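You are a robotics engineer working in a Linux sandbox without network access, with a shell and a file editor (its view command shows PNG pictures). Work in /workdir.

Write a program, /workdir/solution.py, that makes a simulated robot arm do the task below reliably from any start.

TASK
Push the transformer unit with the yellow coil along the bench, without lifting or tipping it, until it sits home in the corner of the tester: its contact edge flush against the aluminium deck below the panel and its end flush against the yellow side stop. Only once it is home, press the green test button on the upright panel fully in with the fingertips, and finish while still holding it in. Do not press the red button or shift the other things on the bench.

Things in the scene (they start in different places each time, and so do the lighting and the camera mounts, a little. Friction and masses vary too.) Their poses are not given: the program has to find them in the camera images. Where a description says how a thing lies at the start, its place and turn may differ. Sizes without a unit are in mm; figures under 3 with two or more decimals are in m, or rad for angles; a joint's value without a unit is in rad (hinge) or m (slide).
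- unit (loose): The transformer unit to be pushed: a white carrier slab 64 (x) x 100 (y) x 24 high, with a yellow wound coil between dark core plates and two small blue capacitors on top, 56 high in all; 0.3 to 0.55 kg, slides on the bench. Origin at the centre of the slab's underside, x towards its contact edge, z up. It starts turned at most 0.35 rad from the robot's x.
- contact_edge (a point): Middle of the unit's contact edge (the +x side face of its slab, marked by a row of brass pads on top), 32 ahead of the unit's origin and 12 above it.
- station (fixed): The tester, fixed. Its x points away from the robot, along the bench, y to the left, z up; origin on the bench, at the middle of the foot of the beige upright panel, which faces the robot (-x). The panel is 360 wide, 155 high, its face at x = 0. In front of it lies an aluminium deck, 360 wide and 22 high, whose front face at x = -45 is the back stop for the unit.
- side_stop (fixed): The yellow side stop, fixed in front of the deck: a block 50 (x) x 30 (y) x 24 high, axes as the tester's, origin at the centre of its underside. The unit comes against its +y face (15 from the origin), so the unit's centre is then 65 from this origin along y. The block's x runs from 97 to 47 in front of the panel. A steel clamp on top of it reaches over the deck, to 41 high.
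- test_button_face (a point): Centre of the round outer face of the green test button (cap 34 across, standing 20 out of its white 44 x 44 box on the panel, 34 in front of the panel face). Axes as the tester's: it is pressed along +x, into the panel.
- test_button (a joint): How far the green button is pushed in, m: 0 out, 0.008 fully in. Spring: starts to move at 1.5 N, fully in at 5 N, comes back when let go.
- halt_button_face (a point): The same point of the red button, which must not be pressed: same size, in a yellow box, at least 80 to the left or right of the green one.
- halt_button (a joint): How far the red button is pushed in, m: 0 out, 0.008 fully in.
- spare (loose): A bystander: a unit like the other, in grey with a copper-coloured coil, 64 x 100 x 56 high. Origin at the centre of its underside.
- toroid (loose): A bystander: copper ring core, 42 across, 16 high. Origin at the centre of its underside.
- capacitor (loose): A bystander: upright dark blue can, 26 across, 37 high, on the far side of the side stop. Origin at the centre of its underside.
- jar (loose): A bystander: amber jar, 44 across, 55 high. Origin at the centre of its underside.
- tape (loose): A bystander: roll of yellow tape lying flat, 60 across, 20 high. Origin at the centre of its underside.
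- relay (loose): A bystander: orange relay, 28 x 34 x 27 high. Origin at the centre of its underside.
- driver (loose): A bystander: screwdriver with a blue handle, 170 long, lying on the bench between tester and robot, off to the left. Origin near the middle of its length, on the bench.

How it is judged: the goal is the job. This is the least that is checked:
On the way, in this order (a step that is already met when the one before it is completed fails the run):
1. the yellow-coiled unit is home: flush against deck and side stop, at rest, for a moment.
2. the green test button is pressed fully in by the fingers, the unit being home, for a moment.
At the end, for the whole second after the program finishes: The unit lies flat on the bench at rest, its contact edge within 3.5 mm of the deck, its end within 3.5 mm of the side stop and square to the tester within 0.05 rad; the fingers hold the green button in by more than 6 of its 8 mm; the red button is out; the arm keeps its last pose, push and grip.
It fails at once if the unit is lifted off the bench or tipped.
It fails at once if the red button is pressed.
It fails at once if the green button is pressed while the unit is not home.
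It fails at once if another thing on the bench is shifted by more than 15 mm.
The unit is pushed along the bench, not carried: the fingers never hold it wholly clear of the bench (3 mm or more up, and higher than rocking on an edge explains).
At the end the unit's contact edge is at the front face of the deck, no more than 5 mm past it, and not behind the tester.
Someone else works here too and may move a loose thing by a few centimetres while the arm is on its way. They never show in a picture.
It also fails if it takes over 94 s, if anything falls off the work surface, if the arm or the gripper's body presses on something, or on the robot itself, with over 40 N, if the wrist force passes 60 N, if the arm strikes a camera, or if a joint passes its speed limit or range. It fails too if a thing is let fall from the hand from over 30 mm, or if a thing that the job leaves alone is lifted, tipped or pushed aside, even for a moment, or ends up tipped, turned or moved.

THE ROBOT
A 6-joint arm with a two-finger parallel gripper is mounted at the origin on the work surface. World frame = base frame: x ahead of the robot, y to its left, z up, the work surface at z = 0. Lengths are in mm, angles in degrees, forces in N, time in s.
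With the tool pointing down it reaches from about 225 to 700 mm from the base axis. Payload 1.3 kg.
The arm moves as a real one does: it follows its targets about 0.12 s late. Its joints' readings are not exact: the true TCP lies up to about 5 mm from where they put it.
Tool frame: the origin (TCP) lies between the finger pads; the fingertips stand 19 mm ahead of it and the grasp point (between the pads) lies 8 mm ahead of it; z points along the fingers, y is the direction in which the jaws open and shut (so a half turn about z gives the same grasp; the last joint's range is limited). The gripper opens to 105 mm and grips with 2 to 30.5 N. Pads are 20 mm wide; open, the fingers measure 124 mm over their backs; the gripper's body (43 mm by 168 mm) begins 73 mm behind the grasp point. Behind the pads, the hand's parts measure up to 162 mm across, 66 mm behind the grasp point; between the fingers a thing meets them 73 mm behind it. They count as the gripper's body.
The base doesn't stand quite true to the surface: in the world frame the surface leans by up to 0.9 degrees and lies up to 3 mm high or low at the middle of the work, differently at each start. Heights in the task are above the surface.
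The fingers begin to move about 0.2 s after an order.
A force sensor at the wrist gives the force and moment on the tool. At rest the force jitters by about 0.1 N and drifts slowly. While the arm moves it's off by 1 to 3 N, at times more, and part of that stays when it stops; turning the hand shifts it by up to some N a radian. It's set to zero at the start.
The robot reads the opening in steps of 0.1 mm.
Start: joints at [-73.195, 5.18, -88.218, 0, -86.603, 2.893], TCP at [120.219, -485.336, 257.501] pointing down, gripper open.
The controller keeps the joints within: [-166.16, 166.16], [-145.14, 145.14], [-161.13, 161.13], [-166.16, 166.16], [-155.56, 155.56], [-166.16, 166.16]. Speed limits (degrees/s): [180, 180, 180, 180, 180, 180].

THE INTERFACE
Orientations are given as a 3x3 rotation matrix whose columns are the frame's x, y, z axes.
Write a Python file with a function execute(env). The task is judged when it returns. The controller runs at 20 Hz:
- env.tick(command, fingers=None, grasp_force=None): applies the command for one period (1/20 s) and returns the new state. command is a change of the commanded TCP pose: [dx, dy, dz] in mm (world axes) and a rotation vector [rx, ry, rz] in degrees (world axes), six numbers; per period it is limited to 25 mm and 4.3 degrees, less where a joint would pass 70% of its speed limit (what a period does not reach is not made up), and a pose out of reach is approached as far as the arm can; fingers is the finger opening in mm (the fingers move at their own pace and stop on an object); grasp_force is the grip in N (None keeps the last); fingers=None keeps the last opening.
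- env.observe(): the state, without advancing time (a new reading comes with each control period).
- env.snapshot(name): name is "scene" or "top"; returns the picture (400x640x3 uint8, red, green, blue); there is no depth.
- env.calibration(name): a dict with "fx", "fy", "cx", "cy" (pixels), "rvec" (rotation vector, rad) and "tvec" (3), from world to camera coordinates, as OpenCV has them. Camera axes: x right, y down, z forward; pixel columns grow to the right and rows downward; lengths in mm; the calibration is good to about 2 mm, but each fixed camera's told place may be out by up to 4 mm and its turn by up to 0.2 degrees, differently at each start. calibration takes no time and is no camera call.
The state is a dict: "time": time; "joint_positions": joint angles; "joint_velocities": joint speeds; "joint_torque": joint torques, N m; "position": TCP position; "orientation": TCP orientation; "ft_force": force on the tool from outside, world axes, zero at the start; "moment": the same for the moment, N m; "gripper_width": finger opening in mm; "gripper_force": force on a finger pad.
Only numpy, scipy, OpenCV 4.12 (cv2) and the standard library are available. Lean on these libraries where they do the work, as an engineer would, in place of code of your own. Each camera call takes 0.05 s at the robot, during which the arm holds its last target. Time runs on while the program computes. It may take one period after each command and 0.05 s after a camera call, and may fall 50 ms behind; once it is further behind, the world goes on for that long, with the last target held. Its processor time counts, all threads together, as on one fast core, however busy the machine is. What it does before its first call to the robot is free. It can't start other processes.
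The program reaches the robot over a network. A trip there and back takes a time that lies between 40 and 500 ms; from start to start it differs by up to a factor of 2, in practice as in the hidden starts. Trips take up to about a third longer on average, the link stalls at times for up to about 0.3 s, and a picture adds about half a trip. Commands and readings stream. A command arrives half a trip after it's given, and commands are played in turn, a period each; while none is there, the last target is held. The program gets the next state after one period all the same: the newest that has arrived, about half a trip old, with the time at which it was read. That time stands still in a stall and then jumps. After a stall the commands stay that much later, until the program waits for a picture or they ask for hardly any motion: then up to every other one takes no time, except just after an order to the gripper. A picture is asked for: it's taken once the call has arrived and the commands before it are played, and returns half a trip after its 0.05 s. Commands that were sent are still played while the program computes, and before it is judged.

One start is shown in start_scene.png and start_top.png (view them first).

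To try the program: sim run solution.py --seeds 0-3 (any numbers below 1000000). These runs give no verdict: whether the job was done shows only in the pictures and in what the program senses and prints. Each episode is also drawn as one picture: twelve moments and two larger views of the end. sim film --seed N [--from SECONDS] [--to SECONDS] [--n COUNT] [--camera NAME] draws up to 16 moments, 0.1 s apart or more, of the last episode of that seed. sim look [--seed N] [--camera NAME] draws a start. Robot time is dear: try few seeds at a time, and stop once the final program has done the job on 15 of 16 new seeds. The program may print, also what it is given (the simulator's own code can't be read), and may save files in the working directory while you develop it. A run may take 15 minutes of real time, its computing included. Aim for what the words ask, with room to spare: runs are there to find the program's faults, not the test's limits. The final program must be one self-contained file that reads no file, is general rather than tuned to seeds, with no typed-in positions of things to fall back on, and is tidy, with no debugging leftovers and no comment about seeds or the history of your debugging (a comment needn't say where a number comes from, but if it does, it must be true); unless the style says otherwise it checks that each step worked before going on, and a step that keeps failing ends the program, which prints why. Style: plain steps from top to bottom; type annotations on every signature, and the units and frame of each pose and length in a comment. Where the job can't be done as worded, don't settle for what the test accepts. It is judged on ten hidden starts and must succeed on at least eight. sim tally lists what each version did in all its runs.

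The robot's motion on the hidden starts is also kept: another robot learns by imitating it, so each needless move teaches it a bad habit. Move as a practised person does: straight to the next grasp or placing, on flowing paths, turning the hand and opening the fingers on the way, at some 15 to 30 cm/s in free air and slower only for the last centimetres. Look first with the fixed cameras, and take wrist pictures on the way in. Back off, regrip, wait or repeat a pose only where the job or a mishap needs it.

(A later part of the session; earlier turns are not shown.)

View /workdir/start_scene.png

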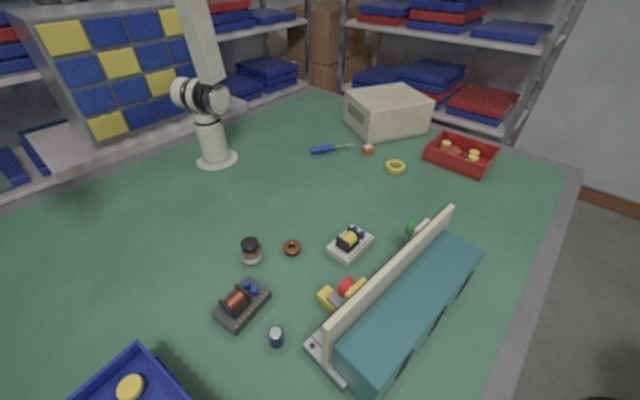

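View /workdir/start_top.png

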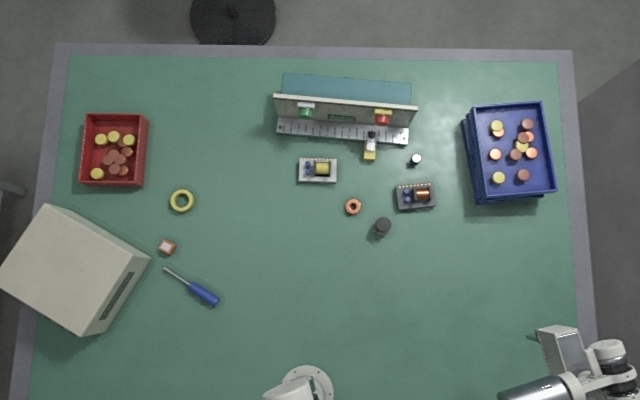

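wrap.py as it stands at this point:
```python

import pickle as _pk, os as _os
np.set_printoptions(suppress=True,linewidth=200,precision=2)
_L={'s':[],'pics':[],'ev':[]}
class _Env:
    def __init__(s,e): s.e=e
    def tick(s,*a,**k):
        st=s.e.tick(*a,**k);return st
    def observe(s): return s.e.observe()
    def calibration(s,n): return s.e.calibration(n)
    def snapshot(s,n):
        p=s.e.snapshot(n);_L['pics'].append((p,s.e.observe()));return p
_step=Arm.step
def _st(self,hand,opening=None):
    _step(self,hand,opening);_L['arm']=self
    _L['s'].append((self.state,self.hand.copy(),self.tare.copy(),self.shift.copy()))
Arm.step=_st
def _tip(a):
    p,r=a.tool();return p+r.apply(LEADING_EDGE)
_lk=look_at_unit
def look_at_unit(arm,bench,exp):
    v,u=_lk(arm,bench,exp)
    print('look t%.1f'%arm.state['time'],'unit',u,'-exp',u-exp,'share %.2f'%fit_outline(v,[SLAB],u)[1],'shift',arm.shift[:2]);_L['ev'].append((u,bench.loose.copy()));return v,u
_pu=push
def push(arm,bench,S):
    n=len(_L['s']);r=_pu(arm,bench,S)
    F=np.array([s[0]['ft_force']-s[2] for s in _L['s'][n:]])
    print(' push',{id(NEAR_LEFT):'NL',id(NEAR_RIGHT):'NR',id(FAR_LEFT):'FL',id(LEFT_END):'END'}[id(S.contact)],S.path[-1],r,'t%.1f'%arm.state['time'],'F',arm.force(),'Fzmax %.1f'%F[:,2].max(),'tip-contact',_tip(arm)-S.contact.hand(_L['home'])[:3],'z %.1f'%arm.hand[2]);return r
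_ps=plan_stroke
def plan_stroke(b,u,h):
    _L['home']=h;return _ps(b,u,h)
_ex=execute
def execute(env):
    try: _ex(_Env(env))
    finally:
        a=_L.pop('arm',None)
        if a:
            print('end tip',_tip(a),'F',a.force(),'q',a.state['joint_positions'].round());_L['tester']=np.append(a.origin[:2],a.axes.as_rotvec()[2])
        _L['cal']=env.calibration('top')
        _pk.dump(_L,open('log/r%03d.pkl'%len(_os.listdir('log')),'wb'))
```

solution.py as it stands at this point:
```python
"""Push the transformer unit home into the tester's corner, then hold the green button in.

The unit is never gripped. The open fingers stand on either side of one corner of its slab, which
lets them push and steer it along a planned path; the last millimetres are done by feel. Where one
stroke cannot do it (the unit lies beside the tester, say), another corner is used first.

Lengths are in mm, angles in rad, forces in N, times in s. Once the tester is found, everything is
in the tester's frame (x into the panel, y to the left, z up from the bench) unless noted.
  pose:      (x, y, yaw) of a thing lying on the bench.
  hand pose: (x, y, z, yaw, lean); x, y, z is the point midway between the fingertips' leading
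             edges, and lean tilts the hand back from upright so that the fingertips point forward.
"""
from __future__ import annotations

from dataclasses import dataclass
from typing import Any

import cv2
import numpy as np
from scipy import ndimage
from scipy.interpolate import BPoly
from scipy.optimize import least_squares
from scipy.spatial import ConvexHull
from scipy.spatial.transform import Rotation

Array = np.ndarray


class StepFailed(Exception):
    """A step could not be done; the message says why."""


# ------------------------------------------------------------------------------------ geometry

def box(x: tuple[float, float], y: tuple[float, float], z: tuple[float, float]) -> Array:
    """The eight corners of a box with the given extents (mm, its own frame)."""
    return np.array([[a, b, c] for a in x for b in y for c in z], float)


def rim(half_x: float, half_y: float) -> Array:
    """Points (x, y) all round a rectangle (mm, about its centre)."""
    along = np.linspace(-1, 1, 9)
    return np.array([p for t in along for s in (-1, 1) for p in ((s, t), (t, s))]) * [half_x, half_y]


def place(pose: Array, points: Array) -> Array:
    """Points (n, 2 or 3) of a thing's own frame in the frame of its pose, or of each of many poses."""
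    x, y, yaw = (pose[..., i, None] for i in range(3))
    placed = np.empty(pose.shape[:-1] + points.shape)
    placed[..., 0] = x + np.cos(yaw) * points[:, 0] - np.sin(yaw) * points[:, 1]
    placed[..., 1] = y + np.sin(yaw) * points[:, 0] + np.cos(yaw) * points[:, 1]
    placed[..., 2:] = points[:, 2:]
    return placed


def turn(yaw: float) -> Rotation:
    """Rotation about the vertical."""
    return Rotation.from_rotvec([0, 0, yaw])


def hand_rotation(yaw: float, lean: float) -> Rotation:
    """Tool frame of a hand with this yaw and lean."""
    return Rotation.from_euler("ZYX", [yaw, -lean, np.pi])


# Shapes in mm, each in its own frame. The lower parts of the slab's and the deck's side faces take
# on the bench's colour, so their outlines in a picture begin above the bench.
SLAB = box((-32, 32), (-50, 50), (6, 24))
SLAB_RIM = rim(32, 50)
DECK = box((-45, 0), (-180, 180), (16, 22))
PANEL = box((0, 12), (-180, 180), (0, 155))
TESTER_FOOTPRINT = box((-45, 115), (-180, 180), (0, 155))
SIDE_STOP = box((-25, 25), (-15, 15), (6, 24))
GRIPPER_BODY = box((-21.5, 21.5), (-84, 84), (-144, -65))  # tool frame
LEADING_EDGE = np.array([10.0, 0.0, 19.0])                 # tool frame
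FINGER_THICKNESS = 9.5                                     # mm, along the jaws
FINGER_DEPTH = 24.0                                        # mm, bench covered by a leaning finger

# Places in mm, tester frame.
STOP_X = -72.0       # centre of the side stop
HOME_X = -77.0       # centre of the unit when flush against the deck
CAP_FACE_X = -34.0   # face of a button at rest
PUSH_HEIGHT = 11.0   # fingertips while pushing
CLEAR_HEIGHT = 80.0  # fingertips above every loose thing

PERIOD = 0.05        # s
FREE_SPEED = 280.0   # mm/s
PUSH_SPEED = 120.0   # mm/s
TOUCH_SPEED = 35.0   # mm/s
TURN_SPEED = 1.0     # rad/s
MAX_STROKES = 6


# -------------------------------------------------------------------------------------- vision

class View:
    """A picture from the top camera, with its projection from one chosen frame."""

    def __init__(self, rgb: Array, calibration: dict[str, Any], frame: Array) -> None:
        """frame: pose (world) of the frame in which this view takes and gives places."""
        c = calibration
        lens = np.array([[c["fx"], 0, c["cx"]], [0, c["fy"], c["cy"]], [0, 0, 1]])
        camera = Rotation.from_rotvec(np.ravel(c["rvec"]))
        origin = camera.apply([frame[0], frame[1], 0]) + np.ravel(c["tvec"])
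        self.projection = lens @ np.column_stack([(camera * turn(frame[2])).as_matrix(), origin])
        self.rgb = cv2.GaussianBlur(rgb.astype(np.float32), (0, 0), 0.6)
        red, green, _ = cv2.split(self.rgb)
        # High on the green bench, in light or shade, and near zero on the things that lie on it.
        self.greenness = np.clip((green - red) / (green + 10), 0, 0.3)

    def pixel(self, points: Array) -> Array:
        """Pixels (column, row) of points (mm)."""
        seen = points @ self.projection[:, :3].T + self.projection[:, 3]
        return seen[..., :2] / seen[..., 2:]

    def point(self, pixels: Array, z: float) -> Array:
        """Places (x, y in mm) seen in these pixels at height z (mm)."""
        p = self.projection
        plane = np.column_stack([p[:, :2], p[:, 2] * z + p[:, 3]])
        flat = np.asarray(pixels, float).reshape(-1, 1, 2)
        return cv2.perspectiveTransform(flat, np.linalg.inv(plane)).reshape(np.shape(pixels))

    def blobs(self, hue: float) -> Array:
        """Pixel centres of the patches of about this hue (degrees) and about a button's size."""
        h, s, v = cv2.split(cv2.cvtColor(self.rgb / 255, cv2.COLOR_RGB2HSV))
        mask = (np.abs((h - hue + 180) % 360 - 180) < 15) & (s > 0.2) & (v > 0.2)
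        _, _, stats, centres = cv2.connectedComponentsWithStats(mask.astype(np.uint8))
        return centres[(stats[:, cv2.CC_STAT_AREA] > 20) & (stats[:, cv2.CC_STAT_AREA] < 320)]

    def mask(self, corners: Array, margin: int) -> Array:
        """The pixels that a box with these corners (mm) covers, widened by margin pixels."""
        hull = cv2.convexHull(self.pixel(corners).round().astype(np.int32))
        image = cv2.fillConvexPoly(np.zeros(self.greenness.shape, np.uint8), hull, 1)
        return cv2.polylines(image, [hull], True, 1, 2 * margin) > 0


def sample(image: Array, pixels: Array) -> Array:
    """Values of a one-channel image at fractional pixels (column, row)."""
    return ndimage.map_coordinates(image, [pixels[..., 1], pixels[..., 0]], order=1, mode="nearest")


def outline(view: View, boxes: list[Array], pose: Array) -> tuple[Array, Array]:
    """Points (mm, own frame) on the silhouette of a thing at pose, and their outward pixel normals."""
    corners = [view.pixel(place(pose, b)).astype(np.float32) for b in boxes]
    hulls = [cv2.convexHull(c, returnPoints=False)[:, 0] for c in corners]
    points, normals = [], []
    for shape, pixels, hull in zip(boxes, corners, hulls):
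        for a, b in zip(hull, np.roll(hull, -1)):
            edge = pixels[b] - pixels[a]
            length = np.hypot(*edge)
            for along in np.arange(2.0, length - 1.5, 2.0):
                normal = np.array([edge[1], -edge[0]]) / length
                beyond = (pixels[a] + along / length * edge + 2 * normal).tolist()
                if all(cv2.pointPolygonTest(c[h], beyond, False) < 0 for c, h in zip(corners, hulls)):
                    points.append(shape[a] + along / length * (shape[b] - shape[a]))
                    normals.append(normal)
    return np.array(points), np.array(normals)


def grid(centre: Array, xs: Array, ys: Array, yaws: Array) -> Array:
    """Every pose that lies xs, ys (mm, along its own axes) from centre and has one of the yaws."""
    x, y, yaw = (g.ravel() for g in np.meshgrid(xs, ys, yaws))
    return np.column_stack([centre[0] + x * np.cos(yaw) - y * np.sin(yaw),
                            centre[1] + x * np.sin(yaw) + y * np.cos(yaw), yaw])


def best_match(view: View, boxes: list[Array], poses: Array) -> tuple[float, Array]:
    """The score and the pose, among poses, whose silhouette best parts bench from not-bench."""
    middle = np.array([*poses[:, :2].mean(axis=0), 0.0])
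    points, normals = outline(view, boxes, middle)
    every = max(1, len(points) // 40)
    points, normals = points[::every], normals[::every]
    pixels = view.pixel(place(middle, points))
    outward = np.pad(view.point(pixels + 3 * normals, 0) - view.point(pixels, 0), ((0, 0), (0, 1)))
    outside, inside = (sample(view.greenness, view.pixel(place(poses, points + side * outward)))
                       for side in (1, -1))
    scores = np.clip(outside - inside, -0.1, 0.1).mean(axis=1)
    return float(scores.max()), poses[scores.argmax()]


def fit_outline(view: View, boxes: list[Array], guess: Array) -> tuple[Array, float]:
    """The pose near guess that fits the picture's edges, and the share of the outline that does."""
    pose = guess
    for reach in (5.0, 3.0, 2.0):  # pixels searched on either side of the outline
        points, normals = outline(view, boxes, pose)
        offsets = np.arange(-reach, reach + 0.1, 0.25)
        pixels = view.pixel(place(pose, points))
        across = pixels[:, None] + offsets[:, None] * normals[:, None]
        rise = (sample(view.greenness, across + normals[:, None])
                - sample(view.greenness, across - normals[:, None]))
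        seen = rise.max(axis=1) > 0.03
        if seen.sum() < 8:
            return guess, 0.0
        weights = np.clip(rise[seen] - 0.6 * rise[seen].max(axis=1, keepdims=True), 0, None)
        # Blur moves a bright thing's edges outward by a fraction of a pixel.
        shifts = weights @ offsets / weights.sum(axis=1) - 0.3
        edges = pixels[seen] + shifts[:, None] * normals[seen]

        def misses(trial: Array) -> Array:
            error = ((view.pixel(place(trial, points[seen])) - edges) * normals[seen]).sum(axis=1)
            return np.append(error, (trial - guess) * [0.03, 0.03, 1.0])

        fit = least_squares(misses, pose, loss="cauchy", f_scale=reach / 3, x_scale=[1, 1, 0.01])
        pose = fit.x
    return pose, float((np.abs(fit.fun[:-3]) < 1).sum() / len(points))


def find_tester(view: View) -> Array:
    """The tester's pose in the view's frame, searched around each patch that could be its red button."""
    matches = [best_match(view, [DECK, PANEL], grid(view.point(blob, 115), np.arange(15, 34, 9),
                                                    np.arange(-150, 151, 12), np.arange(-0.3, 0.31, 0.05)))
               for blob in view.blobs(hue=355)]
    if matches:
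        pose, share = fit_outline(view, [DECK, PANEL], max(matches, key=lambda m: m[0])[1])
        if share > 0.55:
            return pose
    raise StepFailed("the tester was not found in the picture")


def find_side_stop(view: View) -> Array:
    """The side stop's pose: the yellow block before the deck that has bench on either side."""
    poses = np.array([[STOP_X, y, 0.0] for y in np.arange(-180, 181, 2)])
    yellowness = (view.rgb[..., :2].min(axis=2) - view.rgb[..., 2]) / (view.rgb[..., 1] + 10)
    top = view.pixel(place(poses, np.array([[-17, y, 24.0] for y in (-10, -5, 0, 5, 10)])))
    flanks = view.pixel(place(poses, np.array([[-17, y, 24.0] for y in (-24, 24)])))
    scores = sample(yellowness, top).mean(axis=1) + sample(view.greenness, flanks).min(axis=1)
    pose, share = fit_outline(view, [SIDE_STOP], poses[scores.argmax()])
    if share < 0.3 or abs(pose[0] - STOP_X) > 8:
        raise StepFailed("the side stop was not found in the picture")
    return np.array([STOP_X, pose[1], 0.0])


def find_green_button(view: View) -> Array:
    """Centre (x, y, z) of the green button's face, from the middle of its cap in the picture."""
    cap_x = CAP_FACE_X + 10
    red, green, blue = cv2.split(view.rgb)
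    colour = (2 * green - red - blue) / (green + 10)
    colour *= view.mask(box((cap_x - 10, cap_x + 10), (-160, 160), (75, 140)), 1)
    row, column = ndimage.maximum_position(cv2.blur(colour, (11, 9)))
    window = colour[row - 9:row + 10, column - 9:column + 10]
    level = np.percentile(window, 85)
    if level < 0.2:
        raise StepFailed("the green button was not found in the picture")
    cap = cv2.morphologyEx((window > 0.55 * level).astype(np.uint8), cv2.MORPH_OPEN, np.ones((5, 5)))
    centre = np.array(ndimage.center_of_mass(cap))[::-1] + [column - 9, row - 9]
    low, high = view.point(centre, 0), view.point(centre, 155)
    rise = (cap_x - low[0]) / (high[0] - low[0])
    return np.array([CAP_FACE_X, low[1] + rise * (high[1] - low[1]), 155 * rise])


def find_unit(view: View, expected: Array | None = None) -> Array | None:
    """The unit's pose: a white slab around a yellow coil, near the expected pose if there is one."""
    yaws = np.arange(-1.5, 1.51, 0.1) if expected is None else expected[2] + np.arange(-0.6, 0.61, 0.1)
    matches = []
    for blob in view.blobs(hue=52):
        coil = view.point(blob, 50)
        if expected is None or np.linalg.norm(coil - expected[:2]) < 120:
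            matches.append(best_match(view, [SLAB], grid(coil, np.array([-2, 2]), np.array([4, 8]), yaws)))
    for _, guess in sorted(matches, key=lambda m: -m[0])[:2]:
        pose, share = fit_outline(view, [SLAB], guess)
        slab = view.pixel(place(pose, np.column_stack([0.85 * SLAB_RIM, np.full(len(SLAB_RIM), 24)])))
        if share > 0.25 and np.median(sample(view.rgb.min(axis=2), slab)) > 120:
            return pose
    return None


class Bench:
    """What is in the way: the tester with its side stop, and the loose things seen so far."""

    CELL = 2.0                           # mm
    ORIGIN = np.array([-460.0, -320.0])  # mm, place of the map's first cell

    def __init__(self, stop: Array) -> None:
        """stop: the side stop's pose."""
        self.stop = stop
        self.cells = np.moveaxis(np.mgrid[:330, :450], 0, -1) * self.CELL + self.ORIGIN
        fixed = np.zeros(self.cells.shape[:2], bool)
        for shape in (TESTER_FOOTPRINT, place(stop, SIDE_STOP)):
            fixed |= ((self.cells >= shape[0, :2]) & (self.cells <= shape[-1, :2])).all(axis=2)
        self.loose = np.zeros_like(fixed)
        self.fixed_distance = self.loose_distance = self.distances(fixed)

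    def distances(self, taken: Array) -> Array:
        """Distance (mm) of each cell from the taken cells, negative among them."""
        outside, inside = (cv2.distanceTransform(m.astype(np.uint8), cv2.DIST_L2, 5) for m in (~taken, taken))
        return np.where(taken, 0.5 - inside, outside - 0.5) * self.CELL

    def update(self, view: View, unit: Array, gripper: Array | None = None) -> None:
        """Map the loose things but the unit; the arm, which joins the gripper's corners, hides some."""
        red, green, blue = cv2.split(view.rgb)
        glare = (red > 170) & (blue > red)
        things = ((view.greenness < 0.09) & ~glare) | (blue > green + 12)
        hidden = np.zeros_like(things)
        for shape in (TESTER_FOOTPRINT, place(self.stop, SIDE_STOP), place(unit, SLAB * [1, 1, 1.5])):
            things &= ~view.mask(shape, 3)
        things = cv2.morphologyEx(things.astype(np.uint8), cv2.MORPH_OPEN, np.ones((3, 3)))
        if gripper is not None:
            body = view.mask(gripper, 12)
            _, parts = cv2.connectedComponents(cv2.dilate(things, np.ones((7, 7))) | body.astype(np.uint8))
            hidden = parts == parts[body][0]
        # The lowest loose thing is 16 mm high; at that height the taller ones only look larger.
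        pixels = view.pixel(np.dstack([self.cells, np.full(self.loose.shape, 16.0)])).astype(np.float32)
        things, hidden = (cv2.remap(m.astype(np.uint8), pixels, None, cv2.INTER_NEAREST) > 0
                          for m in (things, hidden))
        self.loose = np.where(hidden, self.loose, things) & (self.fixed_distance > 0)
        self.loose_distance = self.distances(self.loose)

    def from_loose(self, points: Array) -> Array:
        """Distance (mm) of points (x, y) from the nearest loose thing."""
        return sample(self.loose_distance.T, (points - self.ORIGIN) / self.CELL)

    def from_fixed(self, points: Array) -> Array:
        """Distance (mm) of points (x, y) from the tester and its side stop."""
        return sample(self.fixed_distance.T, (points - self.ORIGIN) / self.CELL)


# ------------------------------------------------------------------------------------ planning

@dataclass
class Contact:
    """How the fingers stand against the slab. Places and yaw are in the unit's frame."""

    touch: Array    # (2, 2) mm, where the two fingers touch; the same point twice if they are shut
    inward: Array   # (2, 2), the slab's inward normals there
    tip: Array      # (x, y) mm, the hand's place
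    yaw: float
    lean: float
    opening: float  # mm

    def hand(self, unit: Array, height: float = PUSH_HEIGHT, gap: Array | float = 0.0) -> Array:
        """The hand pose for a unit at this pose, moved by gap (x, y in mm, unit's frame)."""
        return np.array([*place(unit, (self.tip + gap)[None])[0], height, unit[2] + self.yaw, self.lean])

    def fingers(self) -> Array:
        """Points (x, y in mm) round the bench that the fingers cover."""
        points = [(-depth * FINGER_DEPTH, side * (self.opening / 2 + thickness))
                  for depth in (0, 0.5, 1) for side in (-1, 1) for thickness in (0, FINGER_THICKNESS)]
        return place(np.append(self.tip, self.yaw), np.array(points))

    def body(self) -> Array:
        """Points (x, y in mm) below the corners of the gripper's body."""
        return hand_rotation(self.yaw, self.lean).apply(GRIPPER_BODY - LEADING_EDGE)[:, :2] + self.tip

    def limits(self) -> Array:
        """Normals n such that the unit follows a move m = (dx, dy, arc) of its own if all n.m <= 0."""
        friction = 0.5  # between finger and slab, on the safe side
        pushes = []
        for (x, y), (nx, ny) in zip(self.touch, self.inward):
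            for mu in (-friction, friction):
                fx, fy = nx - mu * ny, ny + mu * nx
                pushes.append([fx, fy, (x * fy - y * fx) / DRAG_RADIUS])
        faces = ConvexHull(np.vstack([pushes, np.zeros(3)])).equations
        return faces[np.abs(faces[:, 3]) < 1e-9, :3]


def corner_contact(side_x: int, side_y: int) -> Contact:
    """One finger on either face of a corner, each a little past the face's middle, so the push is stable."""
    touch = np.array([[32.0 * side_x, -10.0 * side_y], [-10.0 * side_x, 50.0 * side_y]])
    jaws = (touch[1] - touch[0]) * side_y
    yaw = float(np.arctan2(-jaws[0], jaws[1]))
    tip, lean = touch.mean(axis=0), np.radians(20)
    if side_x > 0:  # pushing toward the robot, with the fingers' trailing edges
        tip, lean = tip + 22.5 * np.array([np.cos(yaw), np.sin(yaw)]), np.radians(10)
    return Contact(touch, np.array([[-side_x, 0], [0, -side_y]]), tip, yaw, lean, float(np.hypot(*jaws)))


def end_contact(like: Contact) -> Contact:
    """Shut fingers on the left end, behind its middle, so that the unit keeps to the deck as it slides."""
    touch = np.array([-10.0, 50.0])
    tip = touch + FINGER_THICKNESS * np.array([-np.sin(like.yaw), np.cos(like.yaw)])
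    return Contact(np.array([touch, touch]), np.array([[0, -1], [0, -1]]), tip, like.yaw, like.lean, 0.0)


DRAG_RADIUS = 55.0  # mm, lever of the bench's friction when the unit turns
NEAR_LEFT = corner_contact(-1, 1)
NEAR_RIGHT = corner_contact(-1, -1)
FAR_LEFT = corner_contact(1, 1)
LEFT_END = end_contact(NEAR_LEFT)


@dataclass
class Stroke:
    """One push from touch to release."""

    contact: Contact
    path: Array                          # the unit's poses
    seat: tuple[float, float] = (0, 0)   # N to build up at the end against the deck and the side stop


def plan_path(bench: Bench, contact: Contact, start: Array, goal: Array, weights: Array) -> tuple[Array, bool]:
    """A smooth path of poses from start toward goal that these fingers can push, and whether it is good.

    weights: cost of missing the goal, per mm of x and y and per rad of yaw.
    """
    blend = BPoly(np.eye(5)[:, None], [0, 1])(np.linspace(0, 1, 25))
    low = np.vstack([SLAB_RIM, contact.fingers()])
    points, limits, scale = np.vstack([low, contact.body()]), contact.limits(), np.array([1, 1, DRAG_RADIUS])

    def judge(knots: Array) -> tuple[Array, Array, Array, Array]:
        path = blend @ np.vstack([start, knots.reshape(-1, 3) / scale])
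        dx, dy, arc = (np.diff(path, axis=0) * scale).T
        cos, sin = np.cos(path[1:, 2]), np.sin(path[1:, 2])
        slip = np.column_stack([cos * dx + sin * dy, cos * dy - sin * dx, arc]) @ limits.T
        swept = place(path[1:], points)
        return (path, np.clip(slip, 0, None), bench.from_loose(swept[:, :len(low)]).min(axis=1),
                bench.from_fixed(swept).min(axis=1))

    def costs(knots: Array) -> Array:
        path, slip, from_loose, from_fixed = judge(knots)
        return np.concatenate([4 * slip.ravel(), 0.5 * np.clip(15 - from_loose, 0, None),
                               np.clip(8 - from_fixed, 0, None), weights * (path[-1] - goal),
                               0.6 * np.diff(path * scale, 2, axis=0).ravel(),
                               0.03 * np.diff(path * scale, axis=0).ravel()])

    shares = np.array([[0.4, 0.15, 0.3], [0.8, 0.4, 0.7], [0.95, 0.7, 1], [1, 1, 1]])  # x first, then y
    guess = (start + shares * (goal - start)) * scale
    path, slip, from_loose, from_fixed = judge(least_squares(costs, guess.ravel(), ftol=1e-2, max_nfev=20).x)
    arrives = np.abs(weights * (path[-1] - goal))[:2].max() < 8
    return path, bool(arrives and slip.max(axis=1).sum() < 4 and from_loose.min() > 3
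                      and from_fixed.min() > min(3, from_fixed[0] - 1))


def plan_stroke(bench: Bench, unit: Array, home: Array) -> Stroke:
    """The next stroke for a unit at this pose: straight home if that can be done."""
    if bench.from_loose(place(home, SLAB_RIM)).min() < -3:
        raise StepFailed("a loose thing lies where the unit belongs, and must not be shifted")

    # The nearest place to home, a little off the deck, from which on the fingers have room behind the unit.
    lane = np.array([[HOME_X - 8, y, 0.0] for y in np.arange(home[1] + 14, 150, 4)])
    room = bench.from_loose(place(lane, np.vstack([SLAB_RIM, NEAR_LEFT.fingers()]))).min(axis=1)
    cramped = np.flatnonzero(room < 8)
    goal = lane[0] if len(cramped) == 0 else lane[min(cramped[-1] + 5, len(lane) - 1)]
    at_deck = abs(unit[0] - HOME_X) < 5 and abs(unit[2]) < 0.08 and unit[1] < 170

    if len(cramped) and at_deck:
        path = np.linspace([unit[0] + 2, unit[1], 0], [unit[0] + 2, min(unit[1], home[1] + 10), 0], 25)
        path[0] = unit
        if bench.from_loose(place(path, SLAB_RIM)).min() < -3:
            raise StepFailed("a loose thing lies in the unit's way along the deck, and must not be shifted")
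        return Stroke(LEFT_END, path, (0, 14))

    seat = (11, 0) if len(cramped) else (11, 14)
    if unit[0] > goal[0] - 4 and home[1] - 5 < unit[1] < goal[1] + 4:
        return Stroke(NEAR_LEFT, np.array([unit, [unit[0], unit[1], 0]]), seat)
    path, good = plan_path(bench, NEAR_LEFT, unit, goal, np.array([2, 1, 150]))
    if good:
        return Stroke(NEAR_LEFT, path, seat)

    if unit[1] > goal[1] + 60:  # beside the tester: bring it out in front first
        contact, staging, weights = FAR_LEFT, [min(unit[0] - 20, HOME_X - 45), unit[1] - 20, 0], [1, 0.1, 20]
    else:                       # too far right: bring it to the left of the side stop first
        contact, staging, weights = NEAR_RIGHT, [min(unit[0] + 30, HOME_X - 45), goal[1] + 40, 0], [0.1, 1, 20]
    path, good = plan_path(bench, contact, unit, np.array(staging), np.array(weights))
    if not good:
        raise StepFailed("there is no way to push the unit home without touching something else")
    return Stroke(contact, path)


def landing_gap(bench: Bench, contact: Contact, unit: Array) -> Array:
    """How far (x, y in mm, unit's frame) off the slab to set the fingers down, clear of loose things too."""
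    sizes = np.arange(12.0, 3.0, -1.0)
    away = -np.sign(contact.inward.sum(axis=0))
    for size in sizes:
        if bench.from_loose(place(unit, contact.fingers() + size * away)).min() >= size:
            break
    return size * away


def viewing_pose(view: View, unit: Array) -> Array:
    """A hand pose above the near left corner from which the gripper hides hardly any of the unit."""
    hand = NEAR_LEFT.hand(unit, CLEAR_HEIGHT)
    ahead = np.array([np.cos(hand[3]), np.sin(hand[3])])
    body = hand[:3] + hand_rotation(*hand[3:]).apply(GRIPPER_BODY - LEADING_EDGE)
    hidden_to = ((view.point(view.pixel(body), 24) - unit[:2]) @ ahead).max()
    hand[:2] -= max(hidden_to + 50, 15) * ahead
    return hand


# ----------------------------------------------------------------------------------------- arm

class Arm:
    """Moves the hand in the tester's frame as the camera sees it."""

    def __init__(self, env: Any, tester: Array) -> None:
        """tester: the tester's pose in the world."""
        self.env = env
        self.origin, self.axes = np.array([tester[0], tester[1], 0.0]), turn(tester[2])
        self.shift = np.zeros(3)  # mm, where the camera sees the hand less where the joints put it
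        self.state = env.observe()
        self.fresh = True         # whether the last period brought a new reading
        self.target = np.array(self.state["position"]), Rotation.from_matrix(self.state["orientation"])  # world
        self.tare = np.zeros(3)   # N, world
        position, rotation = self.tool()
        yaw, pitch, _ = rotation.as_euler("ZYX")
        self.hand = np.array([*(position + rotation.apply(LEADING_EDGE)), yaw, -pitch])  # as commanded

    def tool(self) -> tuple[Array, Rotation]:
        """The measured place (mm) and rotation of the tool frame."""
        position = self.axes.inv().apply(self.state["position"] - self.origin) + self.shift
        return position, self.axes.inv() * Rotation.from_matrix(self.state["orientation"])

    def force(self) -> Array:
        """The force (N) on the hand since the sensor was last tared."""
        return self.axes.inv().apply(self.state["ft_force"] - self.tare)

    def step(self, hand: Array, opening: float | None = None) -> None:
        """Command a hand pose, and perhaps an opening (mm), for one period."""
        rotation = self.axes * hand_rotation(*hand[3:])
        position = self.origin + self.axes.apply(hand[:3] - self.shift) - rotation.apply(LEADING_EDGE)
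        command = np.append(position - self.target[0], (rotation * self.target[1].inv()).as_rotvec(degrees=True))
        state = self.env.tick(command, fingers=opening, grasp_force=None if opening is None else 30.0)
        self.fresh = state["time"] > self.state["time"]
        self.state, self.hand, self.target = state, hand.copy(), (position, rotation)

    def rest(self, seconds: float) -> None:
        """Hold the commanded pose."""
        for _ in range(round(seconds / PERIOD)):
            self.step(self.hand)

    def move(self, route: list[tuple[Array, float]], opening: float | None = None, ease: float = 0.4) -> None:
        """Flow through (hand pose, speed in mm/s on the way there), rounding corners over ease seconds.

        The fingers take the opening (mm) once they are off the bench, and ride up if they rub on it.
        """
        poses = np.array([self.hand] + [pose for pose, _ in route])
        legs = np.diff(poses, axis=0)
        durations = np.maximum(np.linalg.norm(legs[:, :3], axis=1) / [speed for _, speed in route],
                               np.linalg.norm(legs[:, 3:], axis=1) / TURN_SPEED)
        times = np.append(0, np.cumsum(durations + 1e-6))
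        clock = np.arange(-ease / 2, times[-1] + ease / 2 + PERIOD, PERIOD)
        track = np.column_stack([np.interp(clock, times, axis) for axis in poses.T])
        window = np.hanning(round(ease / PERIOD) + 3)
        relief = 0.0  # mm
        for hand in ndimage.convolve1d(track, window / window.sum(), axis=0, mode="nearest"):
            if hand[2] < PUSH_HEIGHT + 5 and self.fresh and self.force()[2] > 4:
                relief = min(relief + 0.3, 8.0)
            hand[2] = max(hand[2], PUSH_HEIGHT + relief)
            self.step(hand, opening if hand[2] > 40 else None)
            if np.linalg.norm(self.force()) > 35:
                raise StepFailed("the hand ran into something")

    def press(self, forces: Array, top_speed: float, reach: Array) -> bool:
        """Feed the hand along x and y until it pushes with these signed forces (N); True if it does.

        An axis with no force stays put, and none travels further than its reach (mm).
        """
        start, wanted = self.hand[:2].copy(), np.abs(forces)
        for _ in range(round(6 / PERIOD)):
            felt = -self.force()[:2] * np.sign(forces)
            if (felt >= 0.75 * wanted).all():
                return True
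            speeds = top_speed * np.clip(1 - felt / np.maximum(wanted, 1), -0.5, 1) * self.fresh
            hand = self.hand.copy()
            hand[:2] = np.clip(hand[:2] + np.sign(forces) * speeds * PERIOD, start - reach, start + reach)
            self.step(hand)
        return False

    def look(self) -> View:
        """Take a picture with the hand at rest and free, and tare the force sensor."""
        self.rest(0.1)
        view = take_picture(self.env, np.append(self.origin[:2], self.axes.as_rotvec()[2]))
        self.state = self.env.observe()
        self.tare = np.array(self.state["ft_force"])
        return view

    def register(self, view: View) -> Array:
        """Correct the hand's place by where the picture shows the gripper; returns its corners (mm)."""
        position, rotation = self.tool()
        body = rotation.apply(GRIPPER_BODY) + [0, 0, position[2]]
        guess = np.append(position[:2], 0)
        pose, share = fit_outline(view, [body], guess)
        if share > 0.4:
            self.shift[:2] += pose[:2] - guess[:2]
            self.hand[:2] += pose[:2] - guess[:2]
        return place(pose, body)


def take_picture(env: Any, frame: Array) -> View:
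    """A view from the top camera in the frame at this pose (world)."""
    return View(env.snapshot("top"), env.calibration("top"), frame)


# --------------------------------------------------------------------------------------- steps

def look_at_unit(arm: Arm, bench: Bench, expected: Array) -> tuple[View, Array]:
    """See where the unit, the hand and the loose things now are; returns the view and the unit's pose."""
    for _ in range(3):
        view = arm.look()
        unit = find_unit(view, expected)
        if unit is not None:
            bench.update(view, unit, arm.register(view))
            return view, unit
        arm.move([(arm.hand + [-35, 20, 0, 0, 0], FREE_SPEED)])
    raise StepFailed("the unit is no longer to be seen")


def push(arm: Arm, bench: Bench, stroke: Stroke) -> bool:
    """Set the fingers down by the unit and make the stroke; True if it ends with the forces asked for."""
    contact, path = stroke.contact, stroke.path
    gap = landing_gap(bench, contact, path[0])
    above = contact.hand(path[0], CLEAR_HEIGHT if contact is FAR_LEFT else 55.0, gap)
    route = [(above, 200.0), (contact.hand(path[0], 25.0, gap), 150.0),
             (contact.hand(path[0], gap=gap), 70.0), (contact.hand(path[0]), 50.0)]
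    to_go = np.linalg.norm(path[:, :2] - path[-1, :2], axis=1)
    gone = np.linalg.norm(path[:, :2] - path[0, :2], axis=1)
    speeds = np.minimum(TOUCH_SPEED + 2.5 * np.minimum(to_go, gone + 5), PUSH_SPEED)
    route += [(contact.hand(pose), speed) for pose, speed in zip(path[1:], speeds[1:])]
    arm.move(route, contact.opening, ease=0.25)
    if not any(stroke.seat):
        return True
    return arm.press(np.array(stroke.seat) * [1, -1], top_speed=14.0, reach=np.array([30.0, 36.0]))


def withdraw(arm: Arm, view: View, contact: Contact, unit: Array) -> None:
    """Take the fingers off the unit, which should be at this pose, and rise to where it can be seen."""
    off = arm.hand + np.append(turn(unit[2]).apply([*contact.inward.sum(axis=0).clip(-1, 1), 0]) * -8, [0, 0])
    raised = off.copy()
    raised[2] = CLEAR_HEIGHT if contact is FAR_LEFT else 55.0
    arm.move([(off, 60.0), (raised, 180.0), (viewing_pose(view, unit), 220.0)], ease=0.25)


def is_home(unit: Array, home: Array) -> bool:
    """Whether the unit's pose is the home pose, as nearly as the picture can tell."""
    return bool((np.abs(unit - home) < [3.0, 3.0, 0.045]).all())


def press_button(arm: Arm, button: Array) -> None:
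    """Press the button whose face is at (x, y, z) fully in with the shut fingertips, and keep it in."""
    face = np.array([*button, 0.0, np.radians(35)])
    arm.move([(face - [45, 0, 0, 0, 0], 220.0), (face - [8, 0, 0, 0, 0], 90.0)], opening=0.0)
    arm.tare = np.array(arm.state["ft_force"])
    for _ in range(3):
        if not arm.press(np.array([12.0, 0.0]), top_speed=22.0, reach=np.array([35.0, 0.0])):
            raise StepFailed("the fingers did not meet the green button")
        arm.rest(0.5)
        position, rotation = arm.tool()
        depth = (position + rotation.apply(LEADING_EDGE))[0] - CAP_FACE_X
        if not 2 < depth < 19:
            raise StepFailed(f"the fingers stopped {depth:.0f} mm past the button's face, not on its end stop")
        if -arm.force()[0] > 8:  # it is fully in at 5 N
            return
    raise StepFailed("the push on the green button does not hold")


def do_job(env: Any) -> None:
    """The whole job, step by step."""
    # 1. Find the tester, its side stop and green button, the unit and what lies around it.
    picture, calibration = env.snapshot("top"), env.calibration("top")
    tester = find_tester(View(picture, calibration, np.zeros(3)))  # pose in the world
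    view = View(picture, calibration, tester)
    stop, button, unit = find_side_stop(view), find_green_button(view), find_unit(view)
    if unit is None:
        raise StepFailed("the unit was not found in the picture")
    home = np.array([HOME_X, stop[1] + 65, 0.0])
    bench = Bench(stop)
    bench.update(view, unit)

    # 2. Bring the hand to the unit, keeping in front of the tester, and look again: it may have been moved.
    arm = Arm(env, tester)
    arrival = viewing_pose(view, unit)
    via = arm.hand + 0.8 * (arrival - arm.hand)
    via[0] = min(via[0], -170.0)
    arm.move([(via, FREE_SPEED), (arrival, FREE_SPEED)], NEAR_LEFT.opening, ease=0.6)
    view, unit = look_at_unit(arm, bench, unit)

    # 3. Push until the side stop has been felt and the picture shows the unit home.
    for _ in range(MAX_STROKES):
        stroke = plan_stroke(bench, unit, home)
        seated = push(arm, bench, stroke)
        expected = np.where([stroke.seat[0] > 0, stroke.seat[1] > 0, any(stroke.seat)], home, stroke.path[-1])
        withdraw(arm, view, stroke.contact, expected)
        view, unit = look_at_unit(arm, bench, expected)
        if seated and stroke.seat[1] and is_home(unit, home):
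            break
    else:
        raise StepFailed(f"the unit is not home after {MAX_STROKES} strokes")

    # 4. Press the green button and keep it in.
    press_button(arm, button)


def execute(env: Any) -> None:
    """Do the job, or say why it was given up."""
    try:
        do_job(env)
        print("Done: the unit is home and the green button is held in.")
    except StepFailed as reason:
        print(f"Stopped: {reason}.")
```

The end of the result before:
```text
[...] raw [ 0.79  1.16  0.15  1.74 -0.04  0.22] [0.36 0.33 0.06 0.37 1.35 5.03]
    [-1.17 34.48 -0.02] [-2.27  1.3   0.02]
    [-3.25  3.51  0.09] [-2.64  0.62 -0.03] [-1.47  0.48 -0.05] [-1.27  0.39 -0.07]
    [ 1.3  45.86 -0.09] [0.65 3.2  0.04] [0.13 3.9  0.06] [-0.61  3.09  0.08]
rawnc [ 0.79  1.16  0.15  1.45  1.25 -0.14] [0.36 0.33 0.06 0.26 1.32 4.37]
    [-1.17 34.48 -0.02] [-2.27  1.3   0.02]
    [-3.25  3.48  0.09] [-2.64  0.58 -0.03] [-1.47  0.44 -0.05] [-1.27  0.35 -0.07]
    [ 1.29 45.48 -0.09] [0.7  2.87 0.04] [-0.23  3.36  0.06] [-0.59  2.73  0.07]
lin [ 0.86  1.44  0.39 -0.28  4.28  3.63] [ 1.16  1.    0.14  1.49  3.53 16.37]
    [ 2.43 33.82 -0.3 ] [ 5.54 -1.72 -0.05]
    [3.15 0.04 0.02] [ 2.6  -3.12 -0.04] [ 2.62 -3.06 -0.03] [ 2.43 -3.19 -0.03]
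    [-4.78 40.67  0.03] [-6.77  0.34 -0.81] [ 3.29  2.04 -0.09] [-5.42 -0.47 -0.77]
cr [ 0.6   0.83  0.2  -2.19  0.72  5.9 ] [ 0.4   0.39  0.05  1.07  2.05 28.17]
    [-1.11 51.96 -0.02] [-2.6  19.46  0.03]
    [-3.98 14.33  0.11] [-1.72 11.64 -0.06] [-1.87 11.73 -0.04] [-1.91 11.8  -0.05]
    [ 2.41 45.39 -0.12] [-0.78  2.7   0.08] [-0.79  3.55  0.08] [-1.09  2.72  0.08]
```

```bash
cd /workdir; cat > t8.py <<'E'
from solution import *
from scipy.optimize import minimize
import pickle,glob,time
np.set_printoptions(suppress=True,linewidth=220,precision=2)
D=[pickle.load(open(f,'rb')) for f in sorted(glob.glob('data/*.pkl'))]
Ls=[pickle.load(open('log/r%03d.pkl'%k,'rb')) for k in(1,2,3)]
def sharpen(v,shape,pose,free=(1,1,1),grow=False):
    Y=cv2.cvtColor(v.rgb,cv2.COLOR_RGB2GRAY)
    top=shape.copy();top[:,2]=24;full=shape.copy();full[::2,2]=0
    P,N=(np.vstack(a) for a in zip(outline(v,[top],pose),outline(v,[full],pose)))
    sc=np.array([1,1,.02])*free
    def cost(q):
        px=v.pixel(place(pose+q[:3]*sc,P))
        if grow: px=px+q[3]*N*.4
        a=cv2.remap(Y,np.stack([px-.7*N,px+.7*N]).astype('f4'),None,cv2.INTER_CUBIC)
        return -np.tanh((a[0]-a[1])/60).mean()+.001*q[:3]@q[:3]
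    n=4 if grow else 3
    r=minimize(cost,np.zeros(n),method='Nelder-Mead',options=dict(initial_simplex=np.vstack([np.zeros(n),np.eye(n)]),xatol=.1,fatol=1e-3))
    return np.r_[pose+r.x[:3]*sc,r.x[3:]]
R=[]
for d in D:
    v=View(d['top'][0],d['cal_top'],np.zeros(3));s=find_tester(v);v=View(d['top'][0],d['cal_top'],s);u=find_unit(v);st=find_side_stop(v)
    t=time.time();a=sharpen(v,SLAB,u,grow=True);t=time.time()-t
    b=sharpen(v,SIDE_STOP,st,(1,1,0),grow=True)
    R.append(np.r_[(a-np.r_[u,0])*[1,1,100,1],b-np.r_[st,0]])
print(np.array(R)[:14],np.mean(R,0),np.std(R,0),t)
for L,idx in zip(Ls,((2,3),(2,3,4,5),(2,3,4,5))):
    v=View(L['pics'][0][0],L['cal'],L['tester']);st=sharpen(v,SIDE_STOP,find_side_stop(v),(1,1,0));print(st,L['home'][1]-65)
    print('   ',*[sharpen(View(L['pics'][i][0],L['cal'],L['tester']),SLAB,L['ev'][i-1][0])-[HOME_X,st[1]+65,0] for i in idx])
E
python3 t8.py
```

```text
[[-0.2  -0.16 -0.23 -0.41 -0.12  0.46  0.    0.16]
 [-0.24 -0.02 -0.24 -0.06 -0.84  0.52  0.    0.3 ]
 [-0.01  0.02 -0.06 -0.05  0.79  2.29  0.    0.34]
 [ 0.11  0.26 -0.59 -0.38  1.62  2.47  0.    0.14]
 [ 0.    0.01  0.01 -0.18  0.07 -0.02  0.   -0.13]
 [-0.29  0.02  0.49 -0.32  1.51  0.16  0.    0.08]
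 [-0.44 -0.22 -0.57  0.04  1.29  0.37  0.    0.06]
 [-0.33 -0.15  0.56 -0.21  1.47  0.4   0.    0.51]
 [-0.05 -0.45 -0.02  0.05  0.68 -0.5   0.    0.96]
 [-0.21  0.11 -0.07 -0.31  0.25  0.77  0.    0.13]
 [-0.5   0.34 -0.04 -0.01  0.41  0.74  0.    0.67]
 [-0.31 -0.13  0.02 -0.44  0.97  0.25  0.    0.22]
 [-0.16 -0.36 -0.43 -0.03  3.51 -1.3   0.   -0.64]
 [-0.12 -0.51  0.3  -0.55  2.68 -0.58  0.   -0.38]] [-0.28 -0.05  0.12 -0.22  1.19  0.28  0.   -0.05] [0.27 0.25 0.38 0.21 0.99 1.   0.   0.58] 0.00448918342590332
[ -73.17 -109.27    0.  ] -110.01145311060797
    [-2.85 33.08 -0.  ] [-4.06  0.31  0.03]
[-72.38 -74.51   0.  ] -75.11372102839782
    [-6.07  2.77  0.05] [-6.08 -0.08  0.01] [-5.7   0.08 -0.  ] [-5.79  0.01  0.01]
[-71.07 -88.02   0.  ] -90.35204372822638
    [-1.72 44.16 -0.02] [-3.    1.51  0.04] [-3.54  1.72  0.04] [-3.53  1.56  0.04]
```

```bash
cd /workdir; python3 - <<'E'
s=open('solution.py').read()
def rep(a,b):
    global s
    assert s.count(a)==1,a
    s=s.replace(a,b)
def between(a,b,new):
    global s
    i,j=s.index(a),s.index(b);s=s[:i]+new+s[j:]
rep("import least_squares","import least_squares, minimize")
rep("TURN_SPEED = 1.0 ","TURN_SPEED = 0.7 ")
between("def find_tester","def find_side_stop",'''def sharpen(view: View, edges: tuple[Array, Array], guess: Array, free: tuple[int, int, int]) -> Array:
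    """Refine the free parts of a pose by brightness, which the camera resolves more finely than colour.

    edges: points (mm, own frame) where the thing is brighter than what lies beyond, and their pixel normals.
    """
    points, normals = edges
    grey = cv2.cvtColor(view.rgb, cv2.COLOR_RGB2GRAY)
    scale = np.array([1.0, 1.0, 1 / np.abs(points[:, 1]).max()]) * free

    def cost(change: Array) -> float:
        pixels = view.pixel(place(guess + change * scale, points))
        sides = np.stack([pixels - 0.7 * normals, pixels + 0.7 * normals]).astype(np.float32)
        inner, outer = cv2.remap(grey, sides, None, cv2.INTER_CUBIC)
        return float(0.001 * change @ change - np.tanh((inner - outer) / 60).mean())

    options = {"initial_simplex": np.vstack([np.zeros(3), np.eye(3)]), "xatol": 0.1, "fatol": 1e-3}
    return guess + minimize(cost, np.zeros(3), method="Nelder-Mead", options=options).x * scale


def block_edges(view: View, block: Array, pose: Array) -> tuple[Array, Array]:
    """The outline of a block's top face together with that of the whole block down to the bench."""
    top = block[1::2]
    points, normals = zip(outline(view, [top], pose), outline(view, [np.vstack([top, top * [1, 1, 0]])], pose))
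    return np.vstack(points), np.vstack(normals)


def find_tester(view: View) -> Array:
    """The tester's pose in the view's frame, searched around each patch that could be its red button."""
    matches = [best_match(view, [DECK, PANEL], grid(view.point(blob, 125), np.arange(15, 34, 9),
                                                    np.arange(-150, 151, 12), np.arange(-0.3, 0.31, 0.05)))
               for blob in view.blobs(hue=355)]
    if matches:
        pose, share = fit_outline(view, [DECK, PANEL], max(matches, key=lambda m: m[0])[1])
        if share > 0.55:
            points, normals = outline(view, [DECK[1::2]], pose)
            front = points[:, 0] == DECK[0, 0]
            return sharpen(view, (points[front], normals[front]), pose, free=(1, 0, 0))
    raise StepFailed("the tester was not found in the picture")


''')
rep("    return np.array([STOP_X, pose[1], 0.0])\n","    pose = np.array([STOP_X, pose[1], 0.0])\n    return sharpen(view, block_edges(view, SIDE_STOP, pose), pose, free=(0, 1, 0))\n")
rep("> 120:\n            return pose","> 120:\n            return sharpen(view, block_edges(view, SLAB, pose), pose, free=(1, 1, 1))")
between("def end_contact","DRAG_RADIUS = ","")
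rep("LEFT_END = end_contact(NEAR_LEFT)","""# The back of the shut fingers, flat on the middle of the left end: for sliding the unit along the deck.
LEFT_END = Contact(touch=np.array([[-12.0, 50.0], [10.0, 50.0]]), inward=np.array([[0, -1], [0, -1]]),
                   tip=np.array([10.0, 50.0 + FINGER_THICKNESS]), yaw=0.0, lean=NEAR_LEFT.lean, opening=0.0)""")
rep("where the two fingers touch; the same point twice if they are shut","two points where the fingers touch")
rep("""        path = np.linspace([unit[0] + 2, unit[1], 0], [unit[0] + 2, min(unit[1], home[1] + 10), 0], 25)
        path[0] = unit
        if bench.from_loose(place(path, SLAB_RIM)).min() < -3:""","""        # The fingers bear a little toward the deck on the way, so that the unit keeps to it.
        path = np.linspace([unit[0], unit[1], 0], [HOME_X + 5, min(unit[1], home[1] + 8), 0], 25)
        if bench.from_loose(place(np.linspace([HOME_X, unit[1], 0], home, 25), SLAB_RIM)).min() < -3:""")
rep("Stroke(LEFT_END, path, (0, 14))","Stroke(LEFT_END, path, (5, 14))")
between("def viewing_pose","    ahead = np",'''def viewing_pose(view: View, unit: Array, contact: Contact) -> Array:
    """A hand pose above and behind this contact from which the gripper hides hardly any of the unit."""
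    hand = contact.hand(unit, CLEAR_HEIGHT)
''')
rep("viewing_pose(view, unit)\n","viewing_pose(view, unit, NEAR_LEFT)\n")
between("    def force(self)","    def force(self)",'''    def tip(self) -> Array:
        """The measured place (x, y, z in mm) of the fingertips' leading edges."""
        position, rotation = self.tool()
        return position + rotation.apply(LEADING_EDGE)

''')
rep("""        position, rotation = self.tool()
        yaw, pitch, _ = rotation.as_euler("ZYX")
        self.hand = np.array([*(position + rotation.apply(LEADING_EDGE)), yaw, -pitch])  # as commanded""","""        yaw, pitch, _ = self.tool()[1].as_euler("ZYX")
        self.hand = np.array([*self.tip(), yaw, -pitch])  # as commanded""")
between("    def press(self","    def look(self",'''    def press(self, forces: Array, top_speed: float, reach: Array) -> Array:
        """Feed the hand along x and y toward these signed forces (N); says on which axes it got there.

        The feed (mm/s) slows as the force grows. An axis with no force stays put, and none travels
        further than its reach (mm).
        """
        start, wanted = self.hand[:2].copy(), np.abs(forces)
        for _ in range(round(6 / PERIOD)):
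            felt = -self.force()[:2] * np.sign(forces)
            reached = felt >= 0.75 * wanted
            if (reached | (np.abs(self.hand[:2] - start) > reach - 0.1)).all():
                break
            speeds = top_speed * np.clip(1 - felt / np.maximum(wanted, 1), -0.3, 1) * self.fresh
            hand = self.hand.copy()
            hand[:2] = np.clip(hand[:2] + np.sign(forces) * speeds * PERIOD, start - reach, start + reach)
            self.step(hand)
        return reached

''')
between("    if not any(stroke.seat)","def is_home",'''    if not any(stroke.seat):
        return False
    reach = np.array([4.0 if contact is LEFT_END else 25.0, 36.0])  # on the end, x pushes by friction only
    reached = arm.press(np.array(stroke.seat) * [1, -1], top_speed=14.0, reach=reach)
    return bool(stroke.seat[1] and reached[1])


def withdraw(arm: Arm, view: View, contact: Contact, unit: Array) -> None:
    """Take the fingers off the unit, which should be at this pose, and rise to where it can be seen."""
    # Both fingers are unloaded first: one that still pressed would drag the unit along.
    # The arm needs some 3 mm more sideways than ahead before it follows.
    away = -turn(unit[2]).apply([*np.sign(contact.inward.sum(axis=0)), 0])[:2]
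    unloaded = arm.hand.copy()
    unloaded[:2] = arm.tip()[:2] + away * [0.5, 3.5]
    off = unloaded + [*(away * [5, 8]), 0, 0, 0]
    raised = off.copy()
    raised[2] = CLEAR_HEIGHT if contact is FAR_LEFT else 55.0
    viewing = viewing_pose(view, unit, LEFT_END if contact is LEFT_END else NEAR_LEFT)
    arm.move([(unloaded, 40.0), (off, 40.0), (raised, 180.0), (viewing, 220.0)], ease=0.25)


''')
rep("True if it ends with the forces asked for","True if the side stop was felt")
rep("if seated and stroke.seat[1] and is_home","if seated and is_home")
rep("[3.0, 3.0, 0.045]","[2.5, 2.5, 0.04]")
rep("np.radians(35)])","np.radians(30)])")
rep("(face - [8, 0, 0, 0, 0], 90.0)","(face - [3, 0, 0, 0, 0], 90.0)")
rep("if not arm.press(np.array([12.0, 0.0]), top_speed=22.0, reach=np.array([35.0, 0.0])):","if not arm.press(np.array([11.0, 0.0]), top_speed=13.0, reach=np.array([30.0, 0.0]))[0]:")
rep("""        position, rotation = arm.tool()
        depth = (position + rotation.apply(LEADING_EDGE))[0] - CAP_FACE_X""","        depth = arm.tip()[0] - CAP_FACE_X")
open('solution.py','w').write(s)
E
cat >> wrap.py <<'E'
if _EXTRA:
    _pr=Arm.press
    def _press(self,f,top_speed,reach):
        if top_speed==13: return _pr(self,f,top_speed,reach)
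        def shot(tag):
            self.rest(.2);v=take_picture(self.env,np.append(self.origin[:2],self.axes.as_rotvec()[2]));C=NEAR_LEFT if abs(self.hand[3])>.3 else LEFT_END
            e=np.r_[self.tip()[:2]-C.tip,0];u=fit_outline(v,[SLAB],e)[0] if tag=='pre' else e;u=sharpen(v,block_edges(v,SLAB,u),u,(1,1,1));_L['ev'].append((u,None));print('   ',tag,'unit-nominal',u-e,'unit-home',u-_L['home'])
        shot('pre');r=_pr(self,f,top_speed,reach);shot('post');return r
    Arm.press=_press
E
cat > go.sh <<'E'
(cat solution.py; echo "_EXTRA=${2:-0}"; cat wrap.py) > dev.py; sim run dev.py --seeds $1 | grep -v drawn
E
sed -i "s/_pk.dump(_L,open('log\/r%03d.pkl'%len(_os.listdir('log')),'wb'))/_n=len(_os.listdir('log'));print('log',_n);_pk.dump(_L,open('log\/r%03d.pkl'%_n,'wb'))/" wrap.py
OMP_NUM_THREADS=1 python3 t6.py | cut -c1-60 | head -42 | awk '{printf "%s:%s,%s ",$1,$2,$4}'; sh go.sh 0-3 1
```

```text
0:0.96,0.0 1:0.96,0.1 2:0.96,0.6 3:0.95,0.6 4:0.96,-0.2 5:0.96,0.2 6:0.97,0.8 7:0.92,0.1 8:0.97,-0.5 9:0.97,-1.0 10:0.97,0.8 11:0.97,0.7 12:0.95,3.7 13:0.94,3.2 14:0.92,-1.7 15:0.96,0.8 16:0.97,0.8 17:0.96,1.7 18:0.96,-0.1 19:0.96,1.3 20:0.90,0.7 21:0.86,0.1 22:0.96,-0.5 23:0.92,-0.8 24:0.97,2.1 25:0.96,1.3 26:0.91,0.9 27:0.89,0.7 28:0.94,-1.5 29:0.94,1.1 30:0.95,2.5 31:0.96,-0.2 32:0.96,-0.4 33:0.97,0.5 34:0.91,2.1 35:0.97,0.3 36:0.91,1.9 37:0.96,1.5 38:0.93,0.0 39:0.92,2.5 40:0.96,2.6 41:0.90,1.0 seed 0: ran (16.68 s, 0.31 s of it while the program computed)
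  peaks (forces smoothed over 0.04 s; joint_speed as a share of its limit): {'wrist_N': 25.41, 'joint_speed': 0.35}
  printed:
    look t4.0 unit [-190.47   74.85    0.53] -exp [-0.47 -0.65 -0.  ] share 0.93 shift [4.62 7.71]
        pre unit-nominal [ 2.39 -3.41 -0.07] unit-home [-5.77 10.66 -0.07]
        post unit-nominal [ 2.39 -1.99 -0.02] unit-home [ 1.93  0.13 -0.02]
     push NL [-85.     4.47   0.  ] True t9.4 F [-9.17 12.67  4.48] Fzmax 13.1 tip-contact [-0.46  2.13 -0.37] z 11.0
    look t11.2 unit [-76.65  -9.12  -0.  ] -exp [ 0.35  0.42 -0.  ] share 0.43 shift [9.54 8.99]
    Done: the unit is home and the green button is held in.
    end tip [-22.09  73.37 130.47] F [-16.48  -3.16   8.26] q [  22.    9. -105.  -20.  -41.   39.]
    log 4
seed 1: ran (23.71 s, 0.35 s of it while the program computed)
  peaks (forces smoothed over 0.04 s; joint_speed as a share of its limit): {'wrist_N': 20.33, 'joint_speed': 0.36}
  printed:
    look t4.2 unit [-149.18  290.28    0.2 ] -exp [-0.08 -0.22 -0.  ] share 1.00 shift [-3.14 10.54]
        pre unit-nominal [ 0.98 -3.7  -0.1 ] unit-home [-6.95 33.8  -0.1 ]
        post unit-nominal [-0.4  -2.96 -0.01] unit-home [-0.14 33.06 -0.01]
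     push NL [-85.    -6.48   0.  ] False t10.6 F [-8.93 -1.17  4.53] Fzmax 4.6 tip-contact [ 0.26 36.02 -0.96] z 11.0
    look t12.4 unit [-77.97 -11.68  -0.  ] -exp [-0.97 -5.19 -0.  ] share 0.63 shift [-1.87  6.6 ]
        pre unit-nominal [-20.19  -0.97   0.05] unit-home [-15.24   6.5    0.05]
        post unit-nominal [ 0.68 -0.38  0.01] unit-home [ 9.87 -0.52  0.01]
     push END [-72.   -36.49   0.  ] True t16.6 F [-4.84 14.16  5.6 ] Fzmax 5.6 tip-contact [ 9.2  -0.15  1.45] z 11.0
    look t18.7 unit [-77.09 -44.63  -0.02] -exp [-0.09 -0.14 -0.02] share 0.50 shift [-3.85  5.54]
    Done: the unit is home and the green button is held in.
    end tip [-23.85 -68.49 132.63] F [-18.4    2.11   8.98] q [ -17.    7. -104.   16.  -42.  -31.]
    log 6
seed 2: ran (22.43 s, 0.36 s of it while the program computed)
  peaks (forces smoothed over 0.04 s; joint_speed as a share of its limit): {'wrist_N': 18.2, 'joint_speed': 0.37}; upsets: ['unit was moved 19 mm at 3.1 s']
  printed:
    look t4.1 unit [-239.39  245.65    0.32] -exp [17.19 -7.65  0.  ] share 1.00 shift [4.48 4.54]
        pre unit-nominal [ 2.65 -3.73 -0.07] unit-home [-5.84 46.89 -0.07]
        post unit-nominal [ 0.82 -2.08 -0.05] unit-home [-1.9  46.68 -0.05]
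     push NL [-85.    26.98   0.  ] False t9.4 F [-11.55  -0.94   7.17] Fzmax 7.2 tip-contact [-2.72 48.76 -0.64] z 11.0
    look t11.0 unit [-78.48  23.15  -0.04] -exp [-1.48 -3.83 -0.04] share 0.63 shift [8.59 3.51]
        pre unit-nominal [-4.89 -3.87 -0.  ] unit-home [-0.2   4.02 -0.  ]
        post unit-nominal [ 3.34 -1.84 -0.03] unit-home [12.16  0.64 -0.03]
     push END [-72.   -15.03   0.  ] True t15.2 F [-3.75 12.16  2.18] Fzmax 2.5 tip-contact [8.82 2.48 0.2 ] z 11.0
    look t17.2 unit [-75.86 -23.39  -0.01] -exp [ 1.14 -0.36 -0.01] share 0.50 shift [6.38 1.11]
    Done: the unit is home and the green button is held in.
    end tip [-24.25 -91.72 128.64] F [-16.62   1.87   8.94] q [-16.  12. -99.   9. -40. -17.]
    log 5
seed 3: ran (27.58 s, 0.45 s of it while the program computed)
  peaks (forces smoothed over 0.04 s; joint_speed as a share of its limit): {'wrist_N': 23.55, 'joint_speed': 0.3}; upsets: ['unit was moved 25 mm at 2.8 s']
  printed:
    look t4.3 unit [-197.3   278.02   -0.18] -exp [-12.88  21.43   0.01] share 0.70 shift [4.82 3.46]
        pre unit-nominal [-0.82 -5.22 -0.07] unit-home [-8.65  9.18 -0.07]
        post unit-nominal [-2.1  -2.66 -0.03] unit-home [-0.77  0.86 -0.03]
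     push NL [-85.   -30.03  -0.  ] True t10.8 F [-15.77  12.28  12.12] Fzmax 12.4 tip-contact [ 1.33  3.52 -1.16] z 11.0
    look t12.6 unit [-77.06 -43.44  -0.05] -exp [-0.06  0.6  -0.05] share 0.44 shift [ 5.75 -0.67]
        pre unit-nominal [-1.22  0.03 -0.03] unit-home [-0.96  0.59 -0.03]
        post unit-nominal [-2.83  0.76 -0.02] unit-home [-0.45  0.08 -0.02]
     push NL [-77.06 -43.44   0.  ] True t15.6 F [-14.55  12.88   8.73] Fzmax 8.7 tip-contact [ 2.38 -0.68 -0.78] z 11.0
    look t17.5 unit [-76.55 -43.5   -0.04] -exp [ 0.45  0.54 -0.04] share 0.48 shift [ 5.89 -0.47]
        pre unit-nominal [-1.04 -0.1  -0.03] unit-home [-0.62  0.5  -0.03]
        post unit-nominal [-3.    0.3  -0.01] unit-home [-0.   -0.37 -0.01]
     push NL [-76.55 -43.5    0.  ] True t20.2 F [-16.54  13.25  10.85] Fzmax 10.8 tip-contact [ 3.   -0.67 -0.84] z 11.0
    look t22.1 unit [-76.11 -43.93  -0.03] -exp [ 0.89  0.11 -0.03] share 0.48 shift [ 5.83 -0.47]
    Done: the unit is home and the green button is held in.
    end tip [-23.81  85.02 125.25] F [-17.37  -0.29   8.61] q [  2.  16. -96.  -1. -39.   3.]
    log 7
4 run
```

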